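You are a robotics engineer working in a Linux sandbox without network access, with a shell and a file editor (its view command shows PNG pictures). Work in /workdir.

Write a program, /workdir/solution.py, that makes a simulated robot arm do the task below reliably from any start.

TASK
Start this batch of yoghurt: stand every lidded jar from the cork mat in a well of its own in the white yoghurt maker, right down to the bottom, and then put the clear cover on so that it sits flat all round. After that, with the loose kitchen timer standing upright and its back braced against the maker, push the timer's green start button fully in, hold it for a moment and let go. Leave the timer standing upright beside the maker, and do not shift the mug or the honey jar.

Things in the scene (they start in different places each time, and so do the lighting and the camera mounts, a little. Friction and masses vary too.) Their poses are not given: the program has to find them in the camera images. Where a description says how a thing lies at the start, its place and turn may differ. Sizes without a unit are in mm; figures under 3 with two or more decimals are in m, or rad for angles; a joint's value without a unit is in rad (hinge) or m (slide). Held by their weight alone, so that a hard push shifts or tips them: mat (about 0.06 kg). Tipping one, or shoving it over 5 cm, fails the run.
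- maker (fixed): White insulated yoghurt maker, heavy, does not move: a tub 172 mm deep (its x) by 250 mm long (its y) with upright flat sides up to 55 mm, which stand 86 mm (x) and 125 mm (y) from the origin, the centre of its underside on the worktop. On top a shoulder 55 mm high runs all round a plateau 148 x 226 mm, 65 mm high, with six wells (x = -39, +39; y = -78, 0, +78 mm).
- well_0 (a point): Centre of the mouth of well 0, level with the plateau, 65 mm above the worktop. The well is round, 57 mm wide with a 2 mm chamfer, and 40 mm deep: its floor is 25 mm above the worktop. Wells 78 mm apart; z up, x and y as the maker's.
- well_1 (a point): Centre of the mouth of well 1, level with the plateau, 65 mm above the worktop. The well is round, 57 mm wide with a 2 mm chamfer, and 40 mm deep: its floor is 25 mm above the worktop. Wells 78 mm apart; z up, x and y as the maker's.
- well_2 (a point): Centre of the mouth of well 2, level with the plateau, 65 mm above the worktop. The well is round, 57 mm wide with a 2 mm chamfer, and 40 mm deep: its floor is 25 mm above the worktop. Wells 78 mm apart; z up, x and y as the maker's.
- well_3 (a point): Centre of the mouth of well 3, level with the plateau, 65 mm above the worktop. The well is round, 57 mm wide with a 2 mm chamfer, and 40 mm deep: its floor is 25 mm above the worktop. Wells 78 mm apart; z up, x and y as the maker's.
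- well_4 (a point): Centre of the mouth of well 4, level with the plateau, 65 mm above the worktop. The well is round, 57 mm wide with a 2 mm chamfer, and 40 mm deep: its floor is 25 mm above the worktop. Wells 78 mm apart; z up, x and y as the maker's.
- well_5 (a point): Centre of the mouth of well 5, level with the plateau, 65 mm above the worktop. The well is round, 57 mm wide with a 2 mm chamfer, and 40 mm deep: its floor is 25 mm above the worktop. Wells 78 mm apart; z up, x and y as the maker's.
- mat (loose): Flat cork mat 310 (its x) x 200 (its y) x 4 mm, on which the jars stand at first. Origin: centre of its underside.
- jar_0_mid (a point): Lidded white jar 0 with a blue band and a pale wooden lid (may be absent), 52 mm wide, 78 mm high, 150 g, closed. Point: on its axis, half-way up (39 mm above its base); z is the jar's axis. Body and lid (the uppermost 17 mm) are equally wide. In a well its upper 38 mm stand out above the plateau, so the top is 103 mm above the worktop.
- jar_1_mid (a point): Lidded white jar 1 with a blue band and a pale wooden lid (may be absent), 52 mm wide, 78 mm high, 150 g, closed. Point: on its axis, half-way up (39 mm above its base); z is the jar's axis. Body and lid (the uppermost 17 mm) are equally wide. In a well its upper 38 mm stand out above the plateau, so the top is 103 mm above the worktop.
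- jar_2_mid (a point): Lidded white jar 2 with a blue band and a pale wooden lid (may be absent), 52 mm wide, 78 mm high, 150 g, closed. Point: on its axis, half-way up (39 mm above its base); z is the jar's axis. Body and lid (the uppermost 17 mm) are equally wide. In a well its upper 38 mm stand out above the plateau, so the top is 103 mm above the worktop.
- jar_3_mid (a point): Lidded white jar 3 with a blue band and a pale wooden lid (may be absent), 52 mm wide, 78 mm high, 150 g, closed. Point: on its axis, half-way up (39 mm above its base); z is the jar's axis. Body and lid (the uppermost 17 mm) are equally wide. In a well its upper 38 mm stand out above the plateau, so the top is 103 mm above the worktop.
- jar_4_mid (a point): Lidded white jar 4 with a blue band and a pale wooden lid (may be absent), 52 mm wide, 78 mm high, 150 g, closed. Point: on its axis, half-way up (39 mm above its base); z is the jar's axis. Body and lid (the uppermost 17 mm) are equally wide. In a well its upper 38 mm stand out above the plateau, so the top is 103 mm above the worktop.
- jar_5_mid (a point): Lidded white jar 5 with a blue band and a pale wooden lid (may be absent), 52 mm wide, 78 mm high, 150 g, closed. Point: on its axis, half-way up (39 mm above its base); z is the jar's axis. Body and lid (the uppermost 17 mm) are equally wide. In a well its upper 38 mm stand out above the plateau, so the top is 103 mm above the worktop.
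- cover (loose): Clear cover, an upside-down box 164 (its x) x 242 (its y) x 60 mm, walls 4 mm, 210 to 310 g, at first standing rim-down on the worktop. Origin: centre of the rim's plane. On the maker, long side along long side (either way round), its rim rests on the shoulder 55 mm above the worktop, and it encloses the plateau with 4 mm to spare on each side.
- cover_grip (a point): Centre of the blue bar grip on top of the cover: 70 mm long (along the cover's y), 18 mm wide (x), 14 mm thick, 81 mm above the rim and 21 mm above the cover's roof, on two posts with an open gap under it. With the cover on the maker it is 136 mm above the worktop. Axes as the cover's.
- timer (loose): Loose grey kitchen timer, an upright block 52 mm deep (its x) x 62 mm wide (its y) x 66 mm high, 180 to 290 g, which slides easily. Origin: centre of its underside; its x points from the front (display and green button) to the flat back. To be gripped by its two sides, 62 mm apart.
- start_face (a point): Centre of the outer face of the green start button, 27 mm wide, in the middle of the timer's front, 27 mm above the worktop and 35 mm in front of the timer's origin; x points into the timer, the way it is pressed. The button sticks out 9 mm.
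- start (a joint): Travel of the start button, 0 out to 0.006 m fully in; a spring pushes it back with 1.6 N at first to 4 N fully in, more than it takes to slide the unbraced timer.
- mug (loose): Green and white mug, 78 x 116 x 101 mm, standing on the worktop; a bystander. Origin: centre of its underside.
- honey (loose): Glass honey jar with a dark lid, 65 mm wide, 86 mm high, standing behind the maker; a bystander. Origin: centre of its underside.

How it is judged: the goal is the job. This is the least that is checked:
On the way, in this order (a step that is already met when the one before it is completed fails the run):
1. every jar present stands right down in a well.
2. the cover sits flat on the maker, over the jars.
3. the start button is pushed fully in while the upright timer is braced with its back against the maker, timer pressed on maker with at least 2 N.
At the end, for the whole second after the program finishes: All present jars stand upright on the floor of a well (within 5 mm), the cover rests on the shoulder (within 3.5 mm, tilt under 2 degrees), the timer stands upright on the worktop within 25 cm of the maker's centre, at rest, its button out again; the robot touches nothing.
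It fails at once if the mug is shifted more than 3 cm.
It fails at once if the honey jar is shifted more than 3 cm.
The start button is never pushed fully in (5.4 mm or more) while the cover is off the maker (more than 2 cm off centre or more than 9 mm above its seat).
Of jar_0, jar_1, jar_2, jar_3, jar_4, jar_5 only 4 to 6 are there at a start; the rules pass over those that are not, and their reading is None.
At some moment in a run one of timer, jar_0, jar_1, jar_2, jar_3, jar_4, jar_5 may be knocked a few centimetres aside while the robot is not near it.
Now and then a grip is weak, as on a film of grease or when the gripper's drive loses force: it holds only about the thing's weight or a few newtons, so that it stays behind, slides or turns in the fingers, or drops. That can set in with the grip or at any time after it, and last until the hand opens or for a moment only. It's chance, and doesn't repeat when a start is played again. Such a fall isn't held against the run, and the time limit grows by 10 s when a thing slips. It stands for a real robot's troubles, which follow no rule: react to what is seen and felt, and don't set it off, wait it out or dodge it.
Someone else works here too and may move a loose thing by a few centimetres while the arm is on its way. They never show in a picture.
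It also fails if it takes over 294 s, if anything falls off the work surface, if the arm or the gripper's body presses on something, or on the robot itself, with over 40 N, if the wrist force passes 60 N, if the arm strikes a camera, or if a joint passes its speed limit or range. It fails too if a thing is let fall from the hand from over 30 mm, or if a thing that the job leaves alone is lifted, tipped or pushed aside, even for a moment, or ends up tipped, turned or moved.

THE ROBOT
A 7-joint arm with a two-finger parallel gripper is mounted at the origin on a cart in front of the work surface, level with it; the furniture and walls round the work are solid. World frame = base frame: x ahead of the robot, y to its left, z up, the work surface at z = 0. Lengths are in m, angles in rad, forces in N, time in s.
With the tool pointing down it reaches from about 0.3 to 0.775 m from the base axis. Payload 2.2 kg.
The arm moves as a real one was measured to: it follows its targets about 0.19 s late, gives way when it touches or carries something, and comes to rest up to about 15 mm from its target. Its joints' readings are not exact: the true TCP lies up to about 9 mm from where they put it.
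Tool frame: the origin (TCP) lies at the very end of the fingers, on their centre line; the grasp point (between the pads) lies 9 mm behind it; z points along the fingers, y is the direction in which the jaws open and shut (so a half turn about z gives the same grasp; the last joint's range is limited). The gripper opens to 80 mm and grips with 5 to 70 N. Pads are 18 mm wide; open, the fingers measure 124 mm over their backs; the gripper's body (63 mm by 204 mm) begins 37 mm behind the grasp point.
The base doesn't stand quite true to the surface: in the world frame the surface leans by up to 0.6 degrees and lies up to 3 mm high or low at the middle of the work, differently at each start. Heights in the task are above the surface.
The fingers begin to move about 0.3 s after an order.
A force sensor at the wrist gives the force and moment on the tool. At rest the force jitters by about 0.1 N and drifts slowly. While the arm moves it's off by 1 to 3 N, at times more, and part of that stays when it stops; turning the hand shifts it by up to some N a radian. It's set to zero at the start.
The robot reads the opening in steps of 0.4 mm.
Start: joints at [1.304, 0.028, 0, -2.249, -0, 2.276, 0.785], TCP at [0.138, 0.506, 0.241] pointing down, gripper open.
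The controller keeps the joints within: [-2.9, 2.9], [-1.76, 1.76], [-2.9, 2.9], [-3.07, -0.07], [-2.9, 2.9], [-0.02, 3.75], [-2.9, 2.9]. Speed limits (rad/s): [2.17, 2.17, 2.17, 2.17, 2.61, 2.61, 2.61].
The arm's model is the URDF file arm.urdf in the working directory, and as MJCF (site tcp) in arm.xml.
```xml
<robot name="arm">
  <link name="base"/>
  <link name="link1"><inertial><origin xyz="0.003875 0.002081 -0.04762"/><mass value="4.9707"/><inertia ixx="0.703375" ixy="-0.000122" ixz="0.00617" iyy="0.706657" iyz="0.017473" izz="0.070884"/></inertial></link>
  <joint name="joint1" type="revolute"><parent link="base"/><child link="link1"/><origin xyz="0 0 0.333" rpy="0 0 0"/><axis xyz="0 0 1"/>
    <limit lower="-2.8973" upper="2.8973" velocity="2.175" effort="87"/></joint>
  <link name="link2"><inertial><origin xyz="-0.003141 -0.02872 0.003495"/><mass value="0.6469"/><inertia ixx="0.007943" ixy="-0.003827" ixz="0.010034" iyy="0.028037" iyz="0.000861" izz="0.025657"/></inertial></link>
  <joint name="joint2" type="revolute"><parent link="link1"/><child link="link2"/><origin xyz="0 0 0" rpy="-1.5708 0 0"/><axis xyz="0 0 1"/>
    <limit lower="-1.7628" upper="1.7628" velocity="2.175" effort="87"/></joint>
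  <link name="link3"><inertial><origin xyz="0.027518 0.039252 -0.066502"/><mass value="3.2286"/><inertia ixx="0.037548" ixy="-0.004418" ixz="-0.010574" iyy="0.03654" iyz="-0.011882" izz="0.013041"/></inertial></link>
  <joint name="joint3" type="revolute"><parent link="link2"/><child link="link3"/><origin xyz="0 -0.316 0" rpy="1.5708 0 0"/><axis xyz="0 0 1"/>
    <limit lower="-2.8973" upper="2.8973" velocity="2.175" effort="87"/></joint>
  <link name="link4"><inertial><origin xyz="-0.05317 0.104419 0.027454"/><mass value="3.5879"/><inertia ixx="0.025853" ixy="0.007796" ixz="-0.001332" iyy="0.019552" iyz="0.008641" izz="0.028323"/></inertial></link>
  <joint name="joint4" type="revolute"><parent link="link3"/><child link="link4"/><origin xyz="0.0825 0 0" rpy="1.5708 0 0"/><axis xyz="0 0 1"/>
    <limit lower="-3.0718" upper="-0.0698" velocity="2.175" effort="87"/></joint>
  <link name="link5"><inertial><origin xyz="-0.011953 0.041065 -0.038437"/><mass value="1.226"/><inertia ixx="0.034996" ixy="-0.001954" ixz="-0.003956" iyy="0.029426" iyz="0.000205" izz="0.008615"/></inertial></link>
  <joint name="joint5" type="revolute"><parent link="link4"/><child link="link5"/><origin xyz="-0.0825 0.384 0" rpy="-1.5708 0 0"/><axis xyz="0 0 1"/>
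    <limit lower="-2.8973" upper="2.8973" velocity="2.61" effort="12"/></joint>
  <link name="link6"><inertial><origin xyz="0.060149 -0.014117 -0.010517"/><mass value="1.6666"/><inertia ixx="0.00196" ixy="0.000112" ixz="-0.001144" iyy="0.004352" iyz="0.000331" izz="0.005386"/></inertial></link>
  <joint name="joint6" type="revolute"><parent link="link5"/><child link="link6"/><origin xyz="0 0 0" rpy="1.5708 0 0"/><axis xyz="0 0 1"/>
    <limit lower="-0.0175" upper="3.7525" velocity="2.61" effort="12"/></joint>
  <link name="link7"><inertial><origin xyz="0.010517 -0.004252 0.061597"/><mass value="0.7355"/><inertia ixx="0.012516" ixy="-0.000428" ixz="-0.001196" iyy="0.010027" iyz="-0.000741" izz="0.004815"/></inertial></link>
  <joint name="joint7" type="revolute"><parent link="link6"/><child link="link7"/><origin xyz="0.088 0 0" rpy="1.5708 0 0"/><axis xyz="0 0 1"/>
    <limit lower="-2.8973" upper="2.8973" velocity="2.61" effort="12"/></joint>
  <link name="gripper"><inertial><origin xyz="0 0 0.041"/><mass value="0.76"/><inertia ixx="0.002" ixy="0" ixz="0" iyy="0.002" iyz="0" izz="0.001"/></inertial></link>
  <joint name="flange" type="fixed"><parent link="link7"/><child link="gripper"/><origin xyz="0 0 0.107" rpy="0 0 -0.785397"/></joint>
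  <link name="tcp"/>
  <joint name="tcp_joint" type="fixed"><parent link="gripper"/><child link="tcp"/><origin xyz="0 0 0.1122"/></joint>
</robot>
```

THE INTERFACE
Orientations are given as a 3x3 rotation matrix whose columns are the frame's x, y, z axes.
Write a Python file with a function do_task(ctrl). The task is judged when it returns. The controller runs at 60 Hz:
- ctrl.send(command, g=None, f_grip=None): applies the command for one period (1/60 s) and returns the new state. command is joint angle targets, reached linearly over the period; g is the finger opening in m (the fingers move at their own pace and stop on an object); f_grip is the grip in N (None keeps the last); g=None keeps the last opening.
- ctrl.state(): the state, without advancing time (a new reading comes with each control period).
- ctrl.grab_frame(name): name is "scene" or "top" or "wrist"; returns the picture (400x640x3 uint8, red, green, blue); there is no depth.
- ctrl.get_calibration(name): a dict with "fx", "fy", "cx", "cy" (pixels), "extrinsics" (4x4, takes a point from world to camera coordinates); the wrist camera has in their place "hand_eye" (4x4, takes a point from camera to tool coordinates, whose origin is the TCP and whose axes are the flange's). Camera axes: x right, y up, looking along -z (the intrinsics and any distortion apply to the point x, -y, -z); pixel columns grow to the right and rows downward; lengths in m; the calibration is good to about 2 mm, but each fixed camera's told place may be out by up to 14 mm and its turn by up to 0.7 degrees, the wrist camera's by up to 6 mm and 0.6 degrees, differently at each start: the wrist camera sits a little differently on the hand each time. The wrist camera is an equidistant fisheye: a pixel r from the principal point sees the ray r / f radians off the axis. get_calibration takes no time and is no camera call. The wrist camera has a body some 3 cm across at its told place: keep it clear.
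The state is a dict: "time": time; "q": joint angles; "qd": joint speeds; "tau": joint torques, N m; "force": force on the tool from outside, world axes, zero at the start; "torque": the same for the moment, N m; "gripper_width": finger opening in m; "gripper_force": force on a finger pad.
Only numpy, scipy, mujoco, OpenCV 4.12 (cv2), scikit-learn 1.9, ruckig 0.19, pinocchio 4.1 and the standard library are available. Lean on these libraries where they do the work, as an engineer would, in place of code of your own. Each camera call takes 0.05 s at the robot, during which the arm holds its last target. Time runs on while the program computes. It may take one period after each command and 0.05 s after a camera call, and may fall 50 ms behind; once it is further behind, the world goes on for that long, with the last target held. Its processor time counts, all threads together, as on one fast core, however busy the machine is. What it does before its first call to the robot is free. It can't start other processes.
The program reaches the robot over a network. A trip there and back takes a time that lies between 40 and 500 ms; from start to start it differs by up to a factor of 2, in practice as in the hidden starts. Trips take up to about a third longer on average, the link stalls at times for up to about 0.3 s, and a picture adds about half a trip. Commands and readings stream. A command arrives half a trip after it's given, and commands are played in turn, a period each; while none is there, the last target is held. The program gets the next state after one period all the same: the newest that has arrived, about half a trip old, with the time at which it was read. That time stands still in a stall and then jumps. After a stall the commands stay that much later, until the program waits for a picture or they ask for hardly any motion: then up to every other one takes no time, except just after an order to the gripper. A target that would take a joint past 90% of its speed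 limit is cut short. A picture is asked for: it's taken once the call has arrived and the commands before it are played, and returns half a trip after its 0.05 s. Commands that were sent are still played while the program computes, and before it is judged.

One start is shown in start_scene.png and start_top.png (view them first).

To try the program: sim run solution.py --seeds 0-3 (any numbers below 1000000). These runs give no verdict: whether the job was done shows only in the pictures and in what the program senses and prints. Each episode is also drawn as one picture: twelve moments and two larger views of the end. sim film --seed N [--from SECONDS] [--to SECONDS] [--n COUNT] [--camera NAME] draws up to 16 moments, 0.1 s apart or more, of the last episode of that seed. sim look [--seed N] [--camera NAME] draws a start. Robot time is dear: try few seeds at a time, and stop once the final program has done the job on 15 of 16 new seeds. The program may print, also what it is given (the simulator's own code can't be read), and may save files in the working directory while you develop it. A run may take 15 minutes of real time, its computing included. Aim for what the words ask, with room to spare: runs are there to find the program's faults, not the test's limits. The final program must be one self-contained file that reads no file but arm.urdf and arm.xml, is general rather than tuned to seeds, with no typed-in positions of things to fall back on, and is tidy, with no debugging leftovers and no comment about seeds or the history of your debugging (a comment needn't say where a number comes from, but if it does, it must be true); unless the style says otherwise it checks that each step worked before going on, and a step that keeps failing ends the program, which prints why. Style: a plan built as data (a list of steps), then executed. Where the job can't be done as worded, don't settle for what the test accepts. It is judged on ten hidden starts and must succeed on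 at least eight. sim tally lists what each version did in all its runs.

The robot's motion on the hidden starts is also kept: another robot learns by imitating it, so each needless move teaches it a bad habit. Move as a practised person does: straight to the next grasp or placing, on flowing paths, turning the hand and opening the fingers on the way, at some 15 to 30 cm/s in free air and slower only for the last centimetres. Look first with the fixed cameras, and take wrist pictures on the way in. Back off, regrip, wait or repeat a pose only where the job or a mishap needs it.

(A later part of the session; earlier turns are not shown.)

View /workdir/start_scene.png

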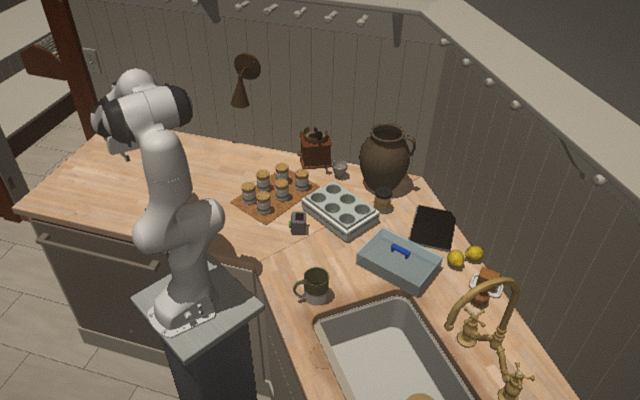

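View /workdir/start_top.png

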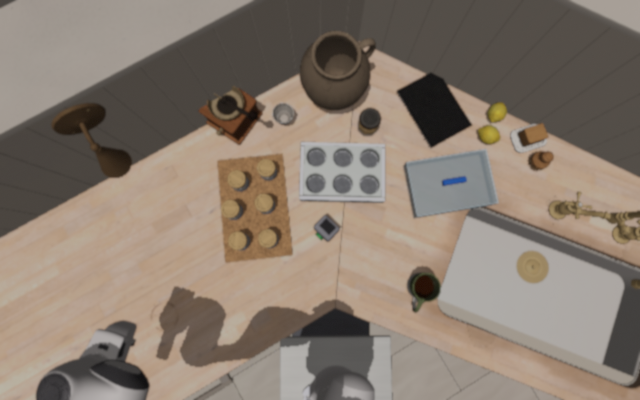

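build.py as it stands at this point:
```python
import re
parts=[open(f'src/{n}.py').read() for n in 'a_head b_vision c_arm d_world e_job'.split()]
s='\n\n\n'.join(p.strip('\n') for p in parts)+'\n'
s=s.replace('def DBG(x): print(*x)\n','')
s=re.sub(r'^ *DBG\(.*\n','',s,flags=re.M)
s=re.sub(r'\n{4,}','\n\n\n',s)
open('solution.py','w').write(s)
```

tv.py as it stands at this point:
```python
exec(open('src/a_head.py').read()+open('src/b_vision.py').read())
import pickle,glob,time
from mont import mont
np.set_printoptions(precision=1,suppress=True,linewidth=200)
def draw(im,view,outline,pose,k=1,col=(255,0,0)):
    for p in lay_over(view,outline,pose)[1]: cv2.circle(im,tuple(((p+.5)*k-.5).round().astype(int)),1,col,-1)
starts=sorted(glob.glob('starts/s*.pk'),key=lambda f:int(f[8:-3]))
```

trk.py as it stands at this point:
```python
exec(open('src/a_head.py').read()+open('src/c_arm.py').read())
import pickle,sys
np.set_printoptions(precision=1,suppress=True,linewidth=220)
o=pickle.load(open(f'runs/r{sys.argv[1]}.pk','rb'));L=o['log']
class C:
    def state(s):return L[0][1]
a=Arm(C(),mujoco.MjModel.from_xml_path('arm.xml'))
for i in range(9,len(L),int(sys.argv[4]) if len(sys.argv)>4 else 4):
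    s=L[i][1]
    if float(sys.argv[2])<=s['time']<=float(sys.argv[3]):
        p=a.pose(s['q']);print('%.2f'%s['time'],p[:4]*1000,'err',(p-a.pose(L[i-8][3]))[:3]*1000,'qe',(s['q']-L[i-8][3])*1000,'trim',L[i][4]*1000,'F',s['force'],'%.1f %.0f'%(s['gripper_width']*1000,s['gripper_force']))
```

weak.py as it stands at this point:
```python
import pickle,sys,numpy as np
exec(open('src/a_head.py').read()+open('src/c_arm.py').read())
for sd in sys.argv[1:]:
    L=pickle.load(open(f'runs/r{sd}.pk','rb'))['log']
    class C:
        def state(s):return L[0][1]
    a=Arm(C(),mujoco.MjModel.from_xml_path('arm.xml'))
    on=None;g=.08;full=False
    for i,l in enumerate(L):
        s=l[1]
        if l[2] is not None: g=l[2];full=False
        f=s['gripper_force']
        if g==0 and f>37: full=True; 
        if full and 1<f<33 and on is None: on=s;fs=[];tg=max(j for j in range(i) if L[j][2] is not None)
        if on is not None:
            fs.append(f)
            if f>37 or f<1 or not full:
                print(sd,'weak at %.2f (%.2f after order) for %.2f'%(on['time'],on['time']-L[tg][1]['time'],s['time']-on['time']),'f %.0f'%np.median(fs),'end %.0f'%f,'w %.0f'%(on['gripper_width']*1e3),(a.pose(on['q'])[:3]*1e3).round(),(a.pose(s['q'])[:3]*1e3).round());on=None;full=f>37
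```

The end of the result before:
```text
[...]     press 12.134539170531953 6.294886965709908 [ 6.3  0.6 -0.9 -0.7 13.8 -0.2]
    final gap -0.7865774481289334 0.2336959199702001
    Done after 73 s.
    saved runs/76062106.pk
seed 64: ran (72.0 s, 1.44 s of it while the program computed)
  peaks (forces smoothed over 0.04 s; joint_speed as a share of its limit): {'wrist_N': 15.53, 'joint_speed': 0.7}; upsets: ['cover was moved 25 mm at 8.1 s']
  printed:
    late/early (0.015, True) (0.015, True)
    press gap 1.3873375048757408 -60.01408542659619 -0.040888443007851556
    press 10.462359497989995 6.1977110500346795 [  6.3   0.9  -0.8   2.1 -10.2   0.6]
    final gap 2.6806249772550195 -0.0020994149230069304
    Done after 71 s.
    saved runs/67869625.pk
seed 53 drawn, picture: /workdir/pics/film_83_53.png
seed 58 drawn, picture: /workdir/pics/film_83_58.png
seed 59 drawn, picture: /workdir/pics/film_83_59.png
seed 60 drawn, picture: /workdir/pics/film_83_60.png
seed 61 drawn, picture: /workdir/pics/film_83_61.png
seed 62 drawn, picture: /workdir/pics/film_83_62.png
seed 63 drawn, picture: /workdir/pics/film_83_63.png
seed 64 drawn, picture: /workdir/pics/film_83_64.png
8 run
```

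```bash
cd /workdir && cat > mo.py <<'E'
exec(open('src/a_head.py').read()+open('src/c_arm.py').read())
import pickle,sys
ims=[]
for sd in sys.argv[1:]:
    o=pickle.load(open(f'runs/r{sd}.pk','rb'));L=o['log']
    class C:
        def state(s):return L[0][1]
    a=Arm(C(),mujoco.MjModel.from_xml_path('arm.xml'))
    t=np.array([l[1]['time'] for l in L]);t,i=np.unique(t,return_index=True);P=np.array([a.pose(L[k][1]['q']) for k in i]);W=np.array([L[k][1]['gripper_width'] for k in i])
    T=np.arange(t[0],t[-1],.05);P=np.stack([np.interp(T,t,p) for p in P.T],1);W=np.interp(T,t,W);v=np.linalg.norm(np.gradient(P[:,:3],.05,axis=0),axis=1)
    im=np.full((480,1900,3),255,np.uint8)
    for y,c in ((v*1000,(255,0,0)),(P[:,2]*1500,(0,0,255)),(W*1000,(0,150,0)),(P[:,3]*50+330,(0,0,0))):
        cv2.polylines(im,[np.c_[T*26,470-y].astype(np.int32)],False,c,1)
    for k in (0,100,200,300): cv2.line(im,(0,470-k),(1900,470-k),(200,200,200))
    ims.append(im);print(sd,'still share',(v<.01).mean())
cv2.imwrite('m.png',np.vstack(ims)[...,::-1])
E
python mo.py 60 62 64
```

View /workdir/m.png

```text
60 still share 0.2865370770338373
62 still share 0.2775800711743772
64 still share 0.2980561555075594
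```

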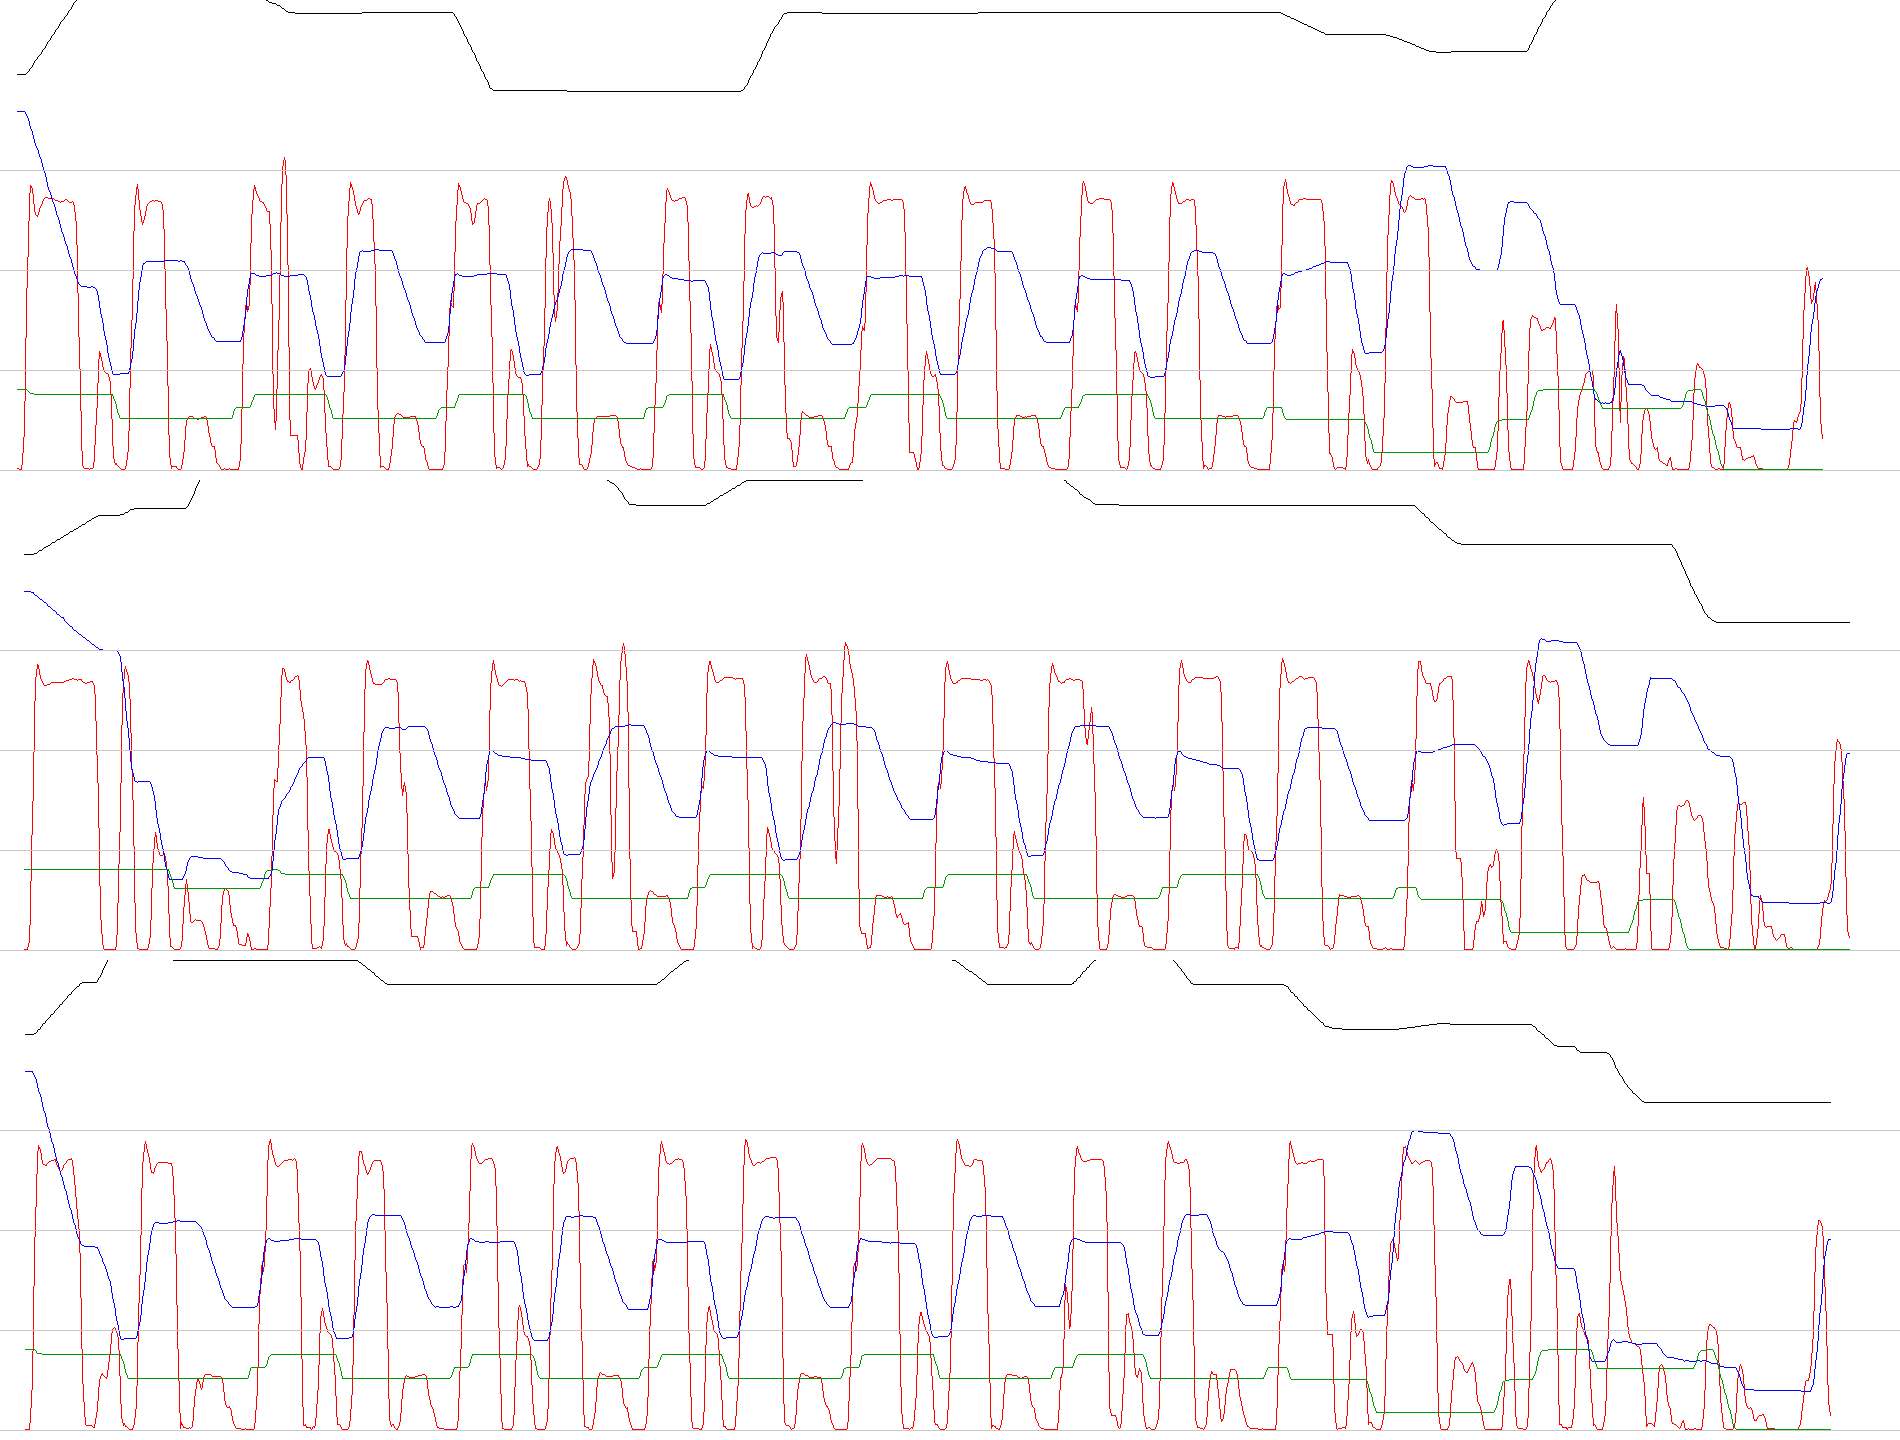

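```bash
cd /workdir && python build.py && cp solution.py final_v1.py && sim run solution.py --seeds 100-115 > final1.log; cut -c1-220 final1.log | grep -v "printed:"
```

```text
seed 100: ran (62.95 s, 1.14 s of it while the program computed)
  peaks (forces smoothed over 0.04 s; joint_speed as a share of its limit): {'wrist_N': 16.73, 'joint_speed': 0.56}; upsets: ['jar_5 knocked at 7.6 s']
    Done after 62 s.
seed 101: ran (73.85 s, 0.85 s of it while the program computed)
  peaks (forces smoothed over 0.04 s; joint_speed as a share of its limit): {'wrist_N': 15.53, 'joint_speed': 0.68}; upsets: ['jar_0 knocked at 28.5 s']
    5.2 s: the grip is weak
    Done after 73 s.
seed 102: ran (55.92 s, 0.88 s of it while the program computed)
  peaks (forces smoothed over 0.04 s; joint_speed as a share of its limit): {'wrist_N': 16.37, 'joint_speed': 0.54}; upsets: ['jar_1 knocked at 10.1 s', 'cover was moved 26 mm at 15.2 s']
    Done after 55 s.
seed 103: ran (55.59 s, 0.98 s of it while the program computed)
  peaks (forces smoothed over 0.04 s; joint_speed as a share of its limit): {'wrist_N': 15.65, 'joint_speed': 0.69}; upsets: ['cover was moved 18 mm at 13.7 s', 'jar_2 knocked at 21.9 s']
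    Done after 54 s.
seed 104: ran (65.27 s, 0.89 s of it while the program computed)
  peaks (forces smoothed over 0.04 s; joint_speed as a share of its limit): {'wrist_N': 16.06, 'joint_speed': 0.69}; upsets: ['timer knocked at 27.2 s']
    Done after 64 s.
seed 105: ran (64.69 s, 0.88 s of it while the program computed)
  peaks (forces smoothed over 0.04 s; joint_speed as a share of its limit): {'wrist_N': 16.34, 'joint_speed': 0.53}; upsets: ['jar_1 knocked at 27.2 s', 'cover was moved 29 mm at 43.3 s']
    Done after 63 s.
seed 106: ran (56.97 s, 0.91 s of it while the program computed)
  peaks (forces smoothed over 0.04 s; joint_speed as a share of its limit): {'wrist_N': 15.89, 'joint_speed': 0.69}
    Done after 56 s.
seed 107: ran (87.48 s, 8.33 s of it while the program computed)
  peaks (forces smoothed over 0.04 s; joint_speed as a share of its limit): {'wrist_N': 19.05, 'joint_speed': 0.59}; upsets: ['jar_0 knocked at 47.9 s']
    49.1 s: the jar is not where it stood
    52.1 s: find_jar, attempt 1: the hand ran into something
    59.5 s: find_jar, attempt 2: a jar is missing
    68.1 s: find_jar, attempt 3: a jar is missing
    76.9 s: find_jar, attempt 4: a jar is missing
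    85.6 s: find_jar, attempt 5: a jar is missing
    Stopped: find_jar keeps failing.
seed 108: ran (83.9 s, 1.22 s of it while the program computed)
  peaks (forces smoothed over 0.04 s; joint_speed as a share of its limit): {'wrist_N': 17.32, 'joint_speed': 0.53}; upsets: ['cover was moved 27 mm at 17.3 s', 'jar_2 knocked at 50.4 s']
    67.4 s: put_cover_on, attempt 1: the grip is weak
    Done after 83 s.
seed 109: ran (71.38 s, 0.98 s of it while the program computed)
  peaks (forces smoothed over 0.04 s; joint_speed as a share of its limit): {'wrist_N': 18.66, 'joint_speed': 0.67}
    Done after 70 s.
seed 110: ran (65.48 s, 0.87 s of it while the program computed)
  peaks (forces smoothed over 0.04 s; joint_speed as a share of its limit): {'wrist_N': 17.89, 'joint_speed': 0.63}; upsets: ['jar_2 knocked at 45.6 s']
    Done after 64 s.
seed 111: ran (72.7 s, 0.85 s of it while the program computed)
  peaks (forces smoothed over 0.04 s; joint_speed as a share of its limit): {'wrist_N': 18.67, 'joint_speed': 0.61}; upsets: ['timer knocked at 14.0 s']
    30.5 s: the grip is weak
    50.3 s: put_cover_on, attempt 1: the grip is weak
    Done after 71 s.
seed 112: ran (55.41 s, 0.82 s of it while the program computed)
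  peaks (forces smoothed over 0.04 s; joint_speed as a share of its limit): {'wrist_N': 16.26, 'joint_speed': 0.55}
    Done after 54 s.
seed 113: ran (59.37 s, 0.66 s of it while the program computed)
  peaks (forces smoothed over 0.04 s; joint_speed as a share of its limit): {'wrist_N': 16.56, 'joint_speed': 0.58}
    Done after 58 s.
seed 114: ran (62.33 s, 1.12 s of it while the program computed)
  peaks (forces smoothed over 0.04 s; joint_speed as a share of its limit): {'wrist_N': 16.35, 'joint_speed': 0.64}; upsets: ['jar_1 knocked at 8.3 s']
    13.6 s: the grip is weak
    Done after 61 s.
seed 115: ran (71.5 s, 1.61 s of it while the program computed)
  peaks (forces smoothed over 0.04 s; joint_speed as a share of its limit): {'wrist_N': 16.45, 'joint_speed': 0.71}; upsets: ['timer knocked at 32.4 s']
    Done after 70 s.
seed 100 drawn, picture: /workdir/pics/film_99_100.png
seed 101 drawn, picture: /workdir/pics/film_99_101.png
seed 102 drawn, picture: /workdir/pics/film_99_102.png
seed 103 drawn, picture: /workdir/pics/film_99_103.png
seed 104 drawn, picture: /workdir/pics/film_99_104.png
seed 105 drawn, picture: /workdir/pics/film_99_105.png
seed 106 drawn, picture: /workdir/pics/film_99_106.png
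seed 107 drawn, picture: /workdir/pics/film_99_107.png
seed 108 drawn, picture: /workdir/pics/film_99_108.png
seed 109 drawn, picture: /workdir/pics/film_99_109.png
seed 110 drawn, picture: /workdir/pics/film_99_110.png
seed 111 drawn, picture: /workdir/pics/film_99_111.png
seed 112 drawn, picture: /workdir/pics/film_99_112.png
seed 113 drawn, picture: /workdir/pics/film_99_113.png
seed 114 drawn, picture: /workdir/pics/film_99_114.png
seed 115 drawn, picture: /workdir/pics/film_99_115.png
16 run
```

```bash
cd /workdir && cat > ends.py <<'E'
import cv2,sys,numpy as np
tag=sys.argv[1];T=[];W=[]
for s in sys.argv[2:]:
    im=cv2.imread(f'pics/film_{tag}_{s}.png')
    t=cv2.resize(im[790:1040,700:1060],(480,333));cv2.putText(t,s,(5,25),0,.9,(0,0,255),2);T.append(t)
    w=cv2.resize(im[675:1050,0:600],(480,300));cv2.putText(w,s,(5,45),0,.9,(0,0,255),2);W.append(w)
for n,L in (('m.png',T),('m2.png',W)):
    L+=[L[0]*0]*(-len(L)%4);cv2.imwrite(n,np.vstack([np.hstack(L[i:i+4]) for i in range(0,len(L),4)]))
E
python ends.py 99 $(seq 100 115)
```

View /workdir/m.png

View /workdir/m2.png

View /workdir/pics/film_99_107.png

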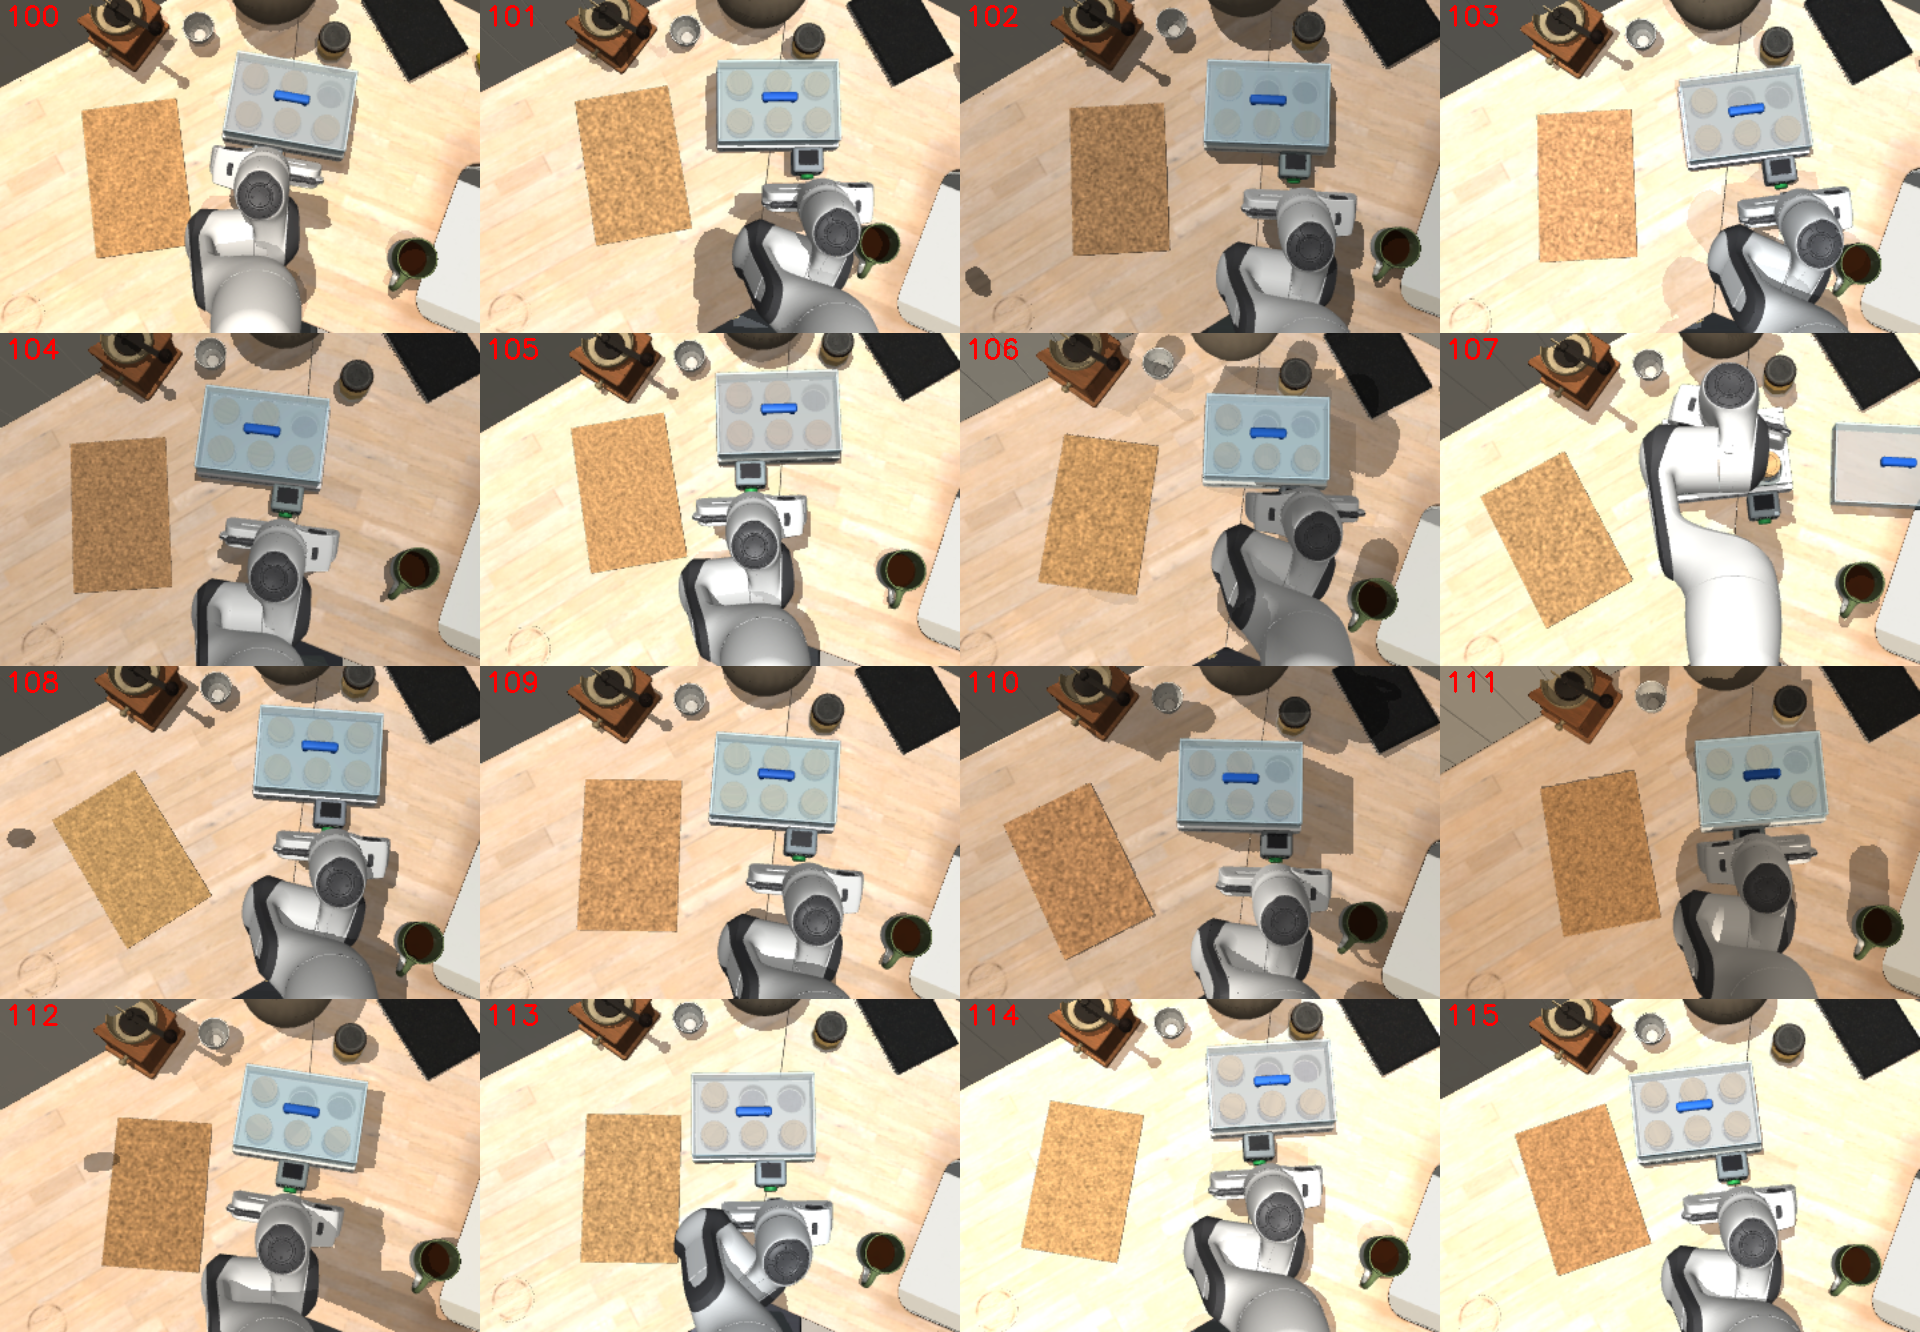

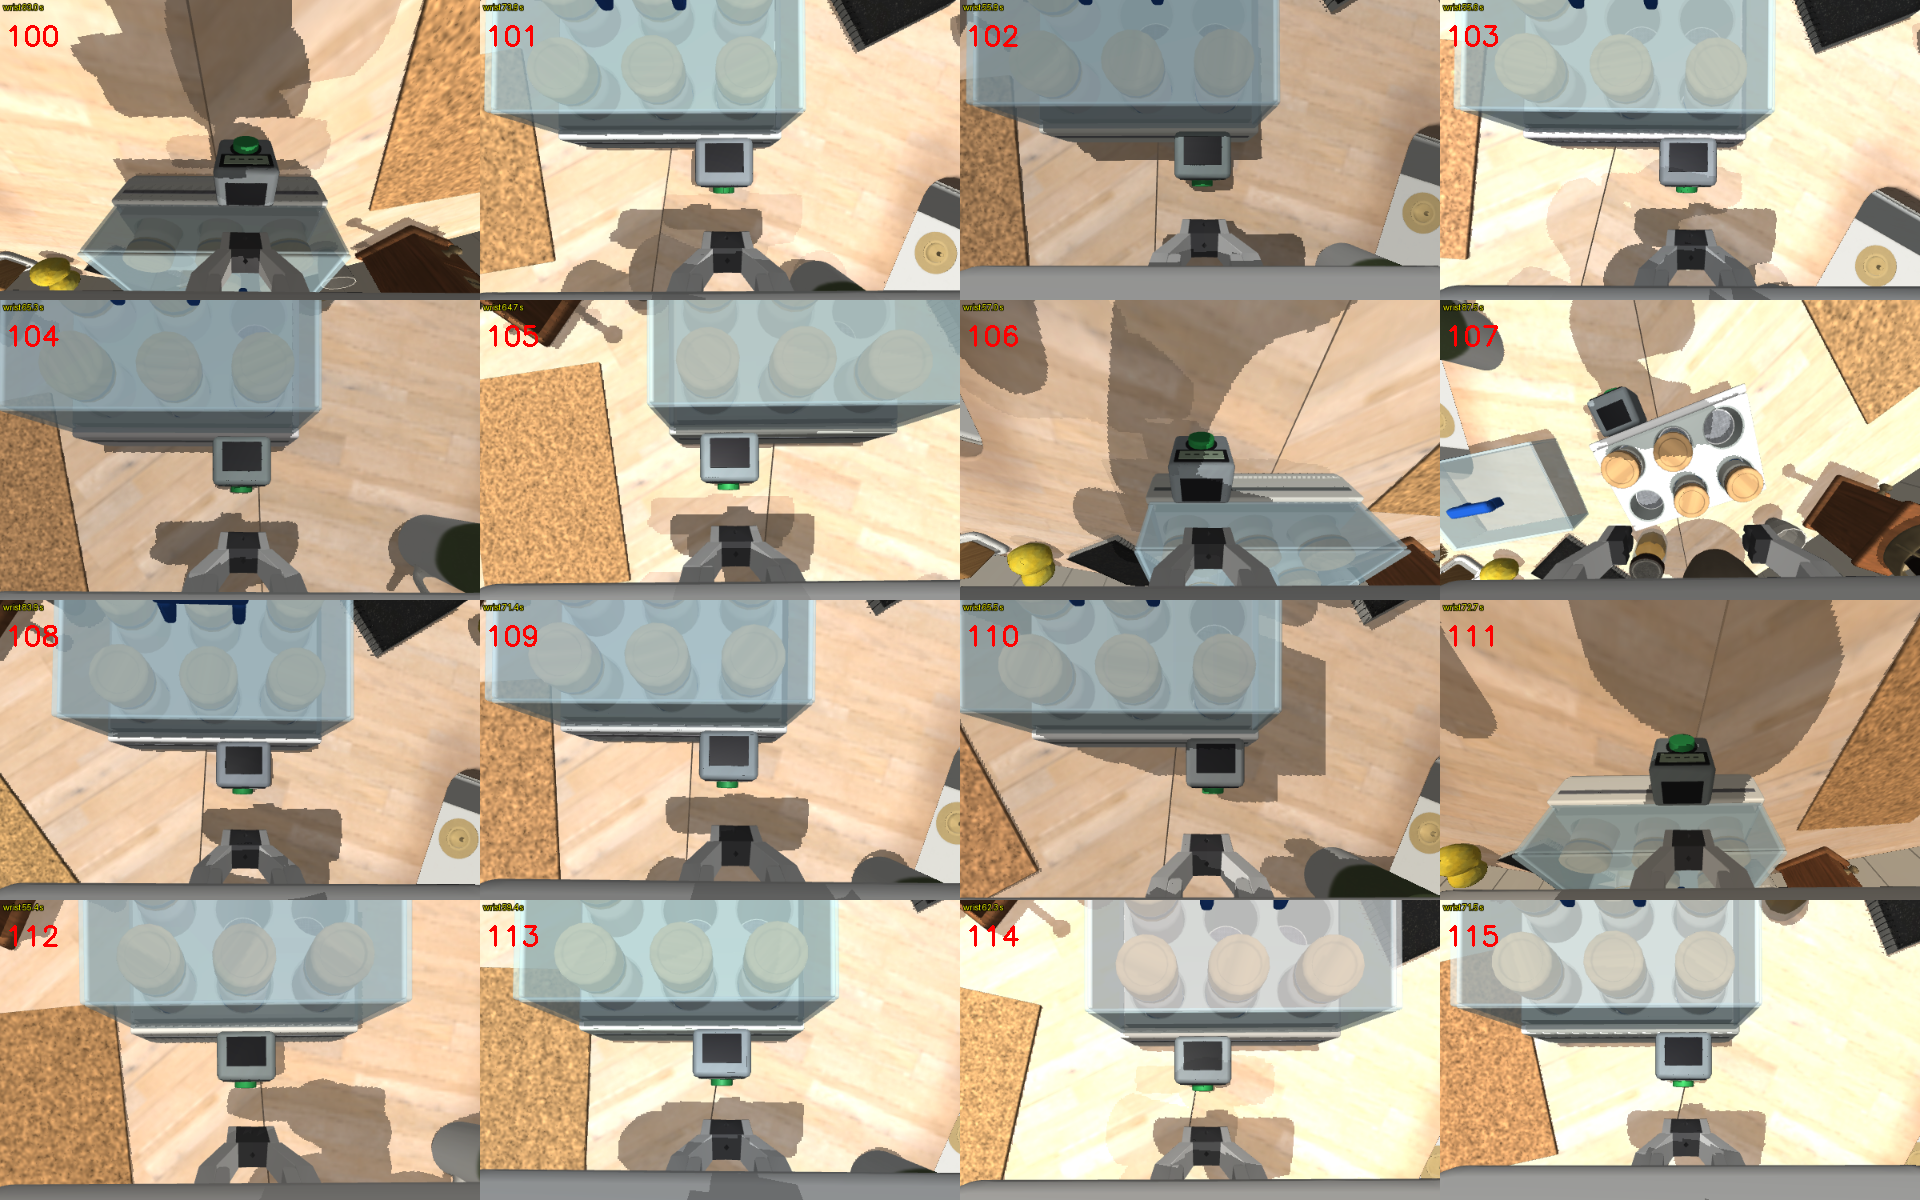

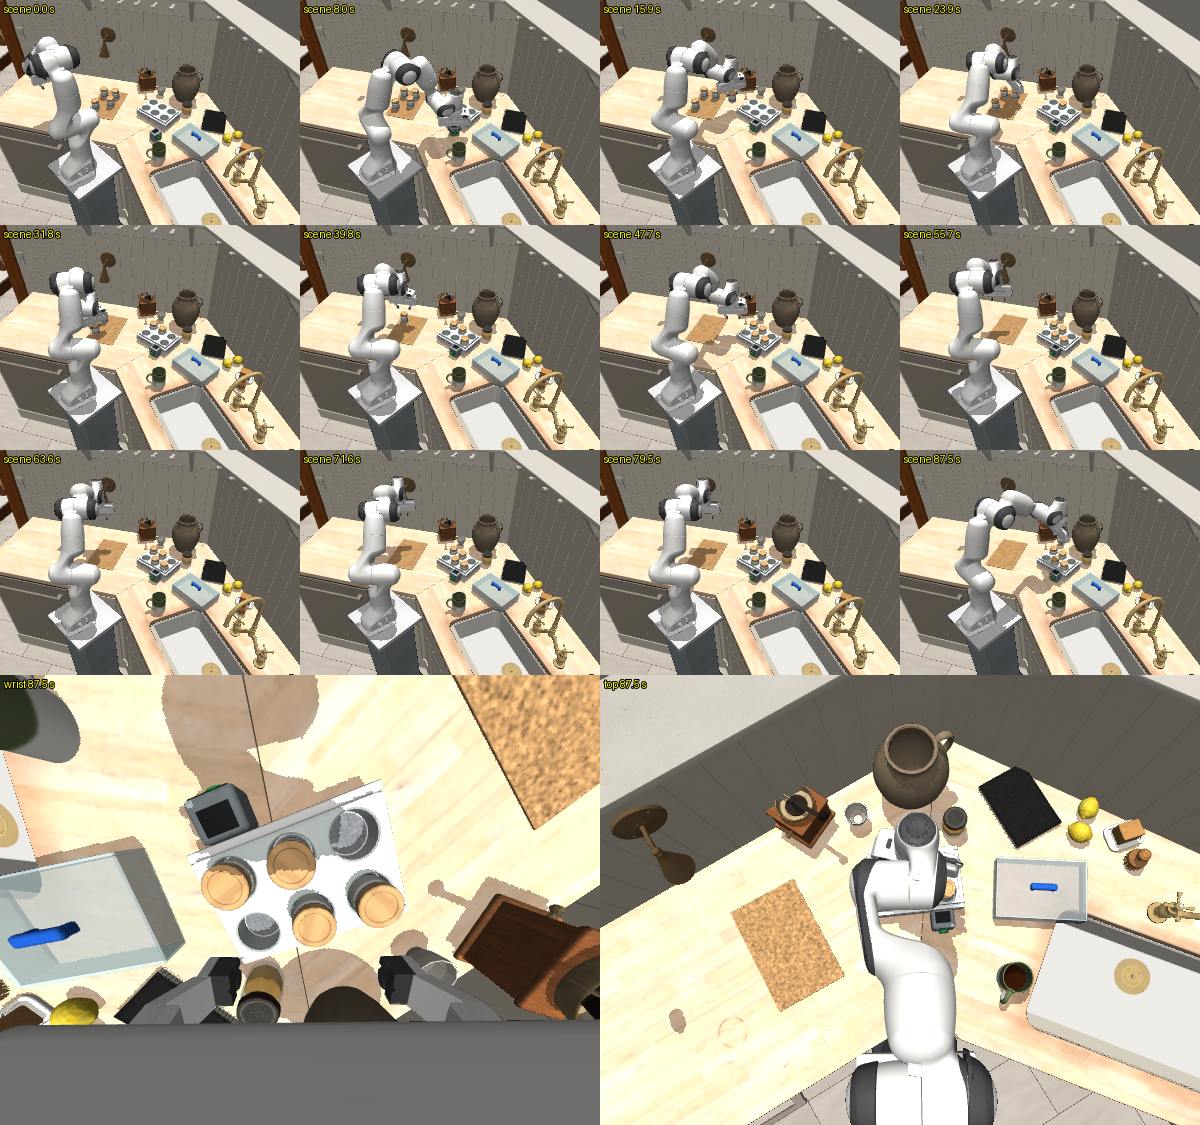

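```bash
cd /workdir && cmp solution.py final_v1.py && sim tally | tail -25; grep -niE "DBG|seed|debug|pickle|open\(" solution.py; grep -n "print(" solution.py; wc -l solution.py; for w in "knocked" "was moved" "grip is weak"; do echo $w $(grep -o "$w" final1.log | wc -l); done
```

```text
versions 1-5: 35 runs
version 6, dev.py: 1 runs, on seeds 0; peak wrist force 7 N, highest fall 0 mm, largest shift of a thing to be left alone 0 mm
version 7, dev.py: 3 runs, on seeds 3,14,23; peak wrist force 21 N, highest fall 0 mm, largest shift of a thing to be left alone 0 mm
version 8, dev.py: 4 runs, on seeds 7,14,23,32; peak wrist force 2 N, highest fall 0 mm, largest shift of a thing to be left alone 0 mm
version 9, dev.py: 4 runs, on seeds 7,14,23,32; peak wrist force 17 N, highest fall 36 mm, largest shift of a thing to be left alone 0 mm
version 10, dev.py: 4 runs, on seeds 14,25,40-41; peak wrist force 17 N, highest fall 0 mm, largest shift of a thing to be left alone 0 mm
version 11, dev.py: 4 runs, on seeds 42-45; peak wrist force 21 N, highest fall 41 mm, largest shift of a thing to be left alone 0 mm
version 12, dev.py: 4 runs, on seeds 42-45; peak wrist force 40 N, highest fall 48 mm, largest shift of a thing to be left alone 0 mm
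version 13, dev.py: 4 runs, on seeds 42,45-47; peak wrist force 23 N, highest fall 42 mm, largest shift of a thing to be left alone 1 mm
version 14, dev.py: 4 runs, on seeds 42,45,47-48; peak wrist force 20 N, highest fall 49 mm, largest shift of a thing to be left alone 0 mm
version 15, dev.py: 8 runs, on seeds 50-57; peak wrist force 26 N, highest fall 0 mm, largest shift of a thing to be left alone 0 mm
version 16, dev.py: 8 runs, on seeds 53,58-64; peak wrist force 17 N, highest fall 0 mm, largest shift of a thing to be left alone 0 mm
version 17, solution.py as it stands: 16 runs, on seeds 100-115; peak wrist force 19 N, highest fall 0 mm, largest shift of a thing to be left alone 0 mm
802:def footprint(size, step=1.0):
814:BODY_POINTS = np.vstack([footprint(np.array([63, 204]) * MM, 12 * MM) - 46 * MM * UP,
817:HEADROOM = footprint(np.array([90, 250]) * MM, 20 * MM) - 0.19 * UP  # round the top of the body, when it hovers
907:        for points, height in self.solids() + [(apply(self.mat, footprint(MAT_SIZE + 15 * MM)), 0)]:
953:            top = apply(pose, footprint(size) + height * UP)
954:            return np.vstack([apply(pose, footprint(size)), top]), top[:, 2].max()
1110:        print(f"{self.arm.state['time']:.1f} s: {message}")
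1497:        self.carry(raised(stance_holding(self.held, seat, yaw), clear), footprint(COVER_SIZE, 20 * MM), "cover")
1565:                on_mat = within(world.mat, MAT_SIZE, apply(target, footprint(TIMER_SIZE, 20 * MM)), 15 * MM).any()
1627:        self.carry(holding(25 * MM * braces, 12 * MM), footprint(TIMER_SIZE, 10 * MM), "timer")
1751:        print(f"Done after {arm.state['time']:.0f} s.")
1753:        print(f"Stopped: {setback}.")
1753 solution.py
knocked 12
was moved 4
grip is weak 5
```

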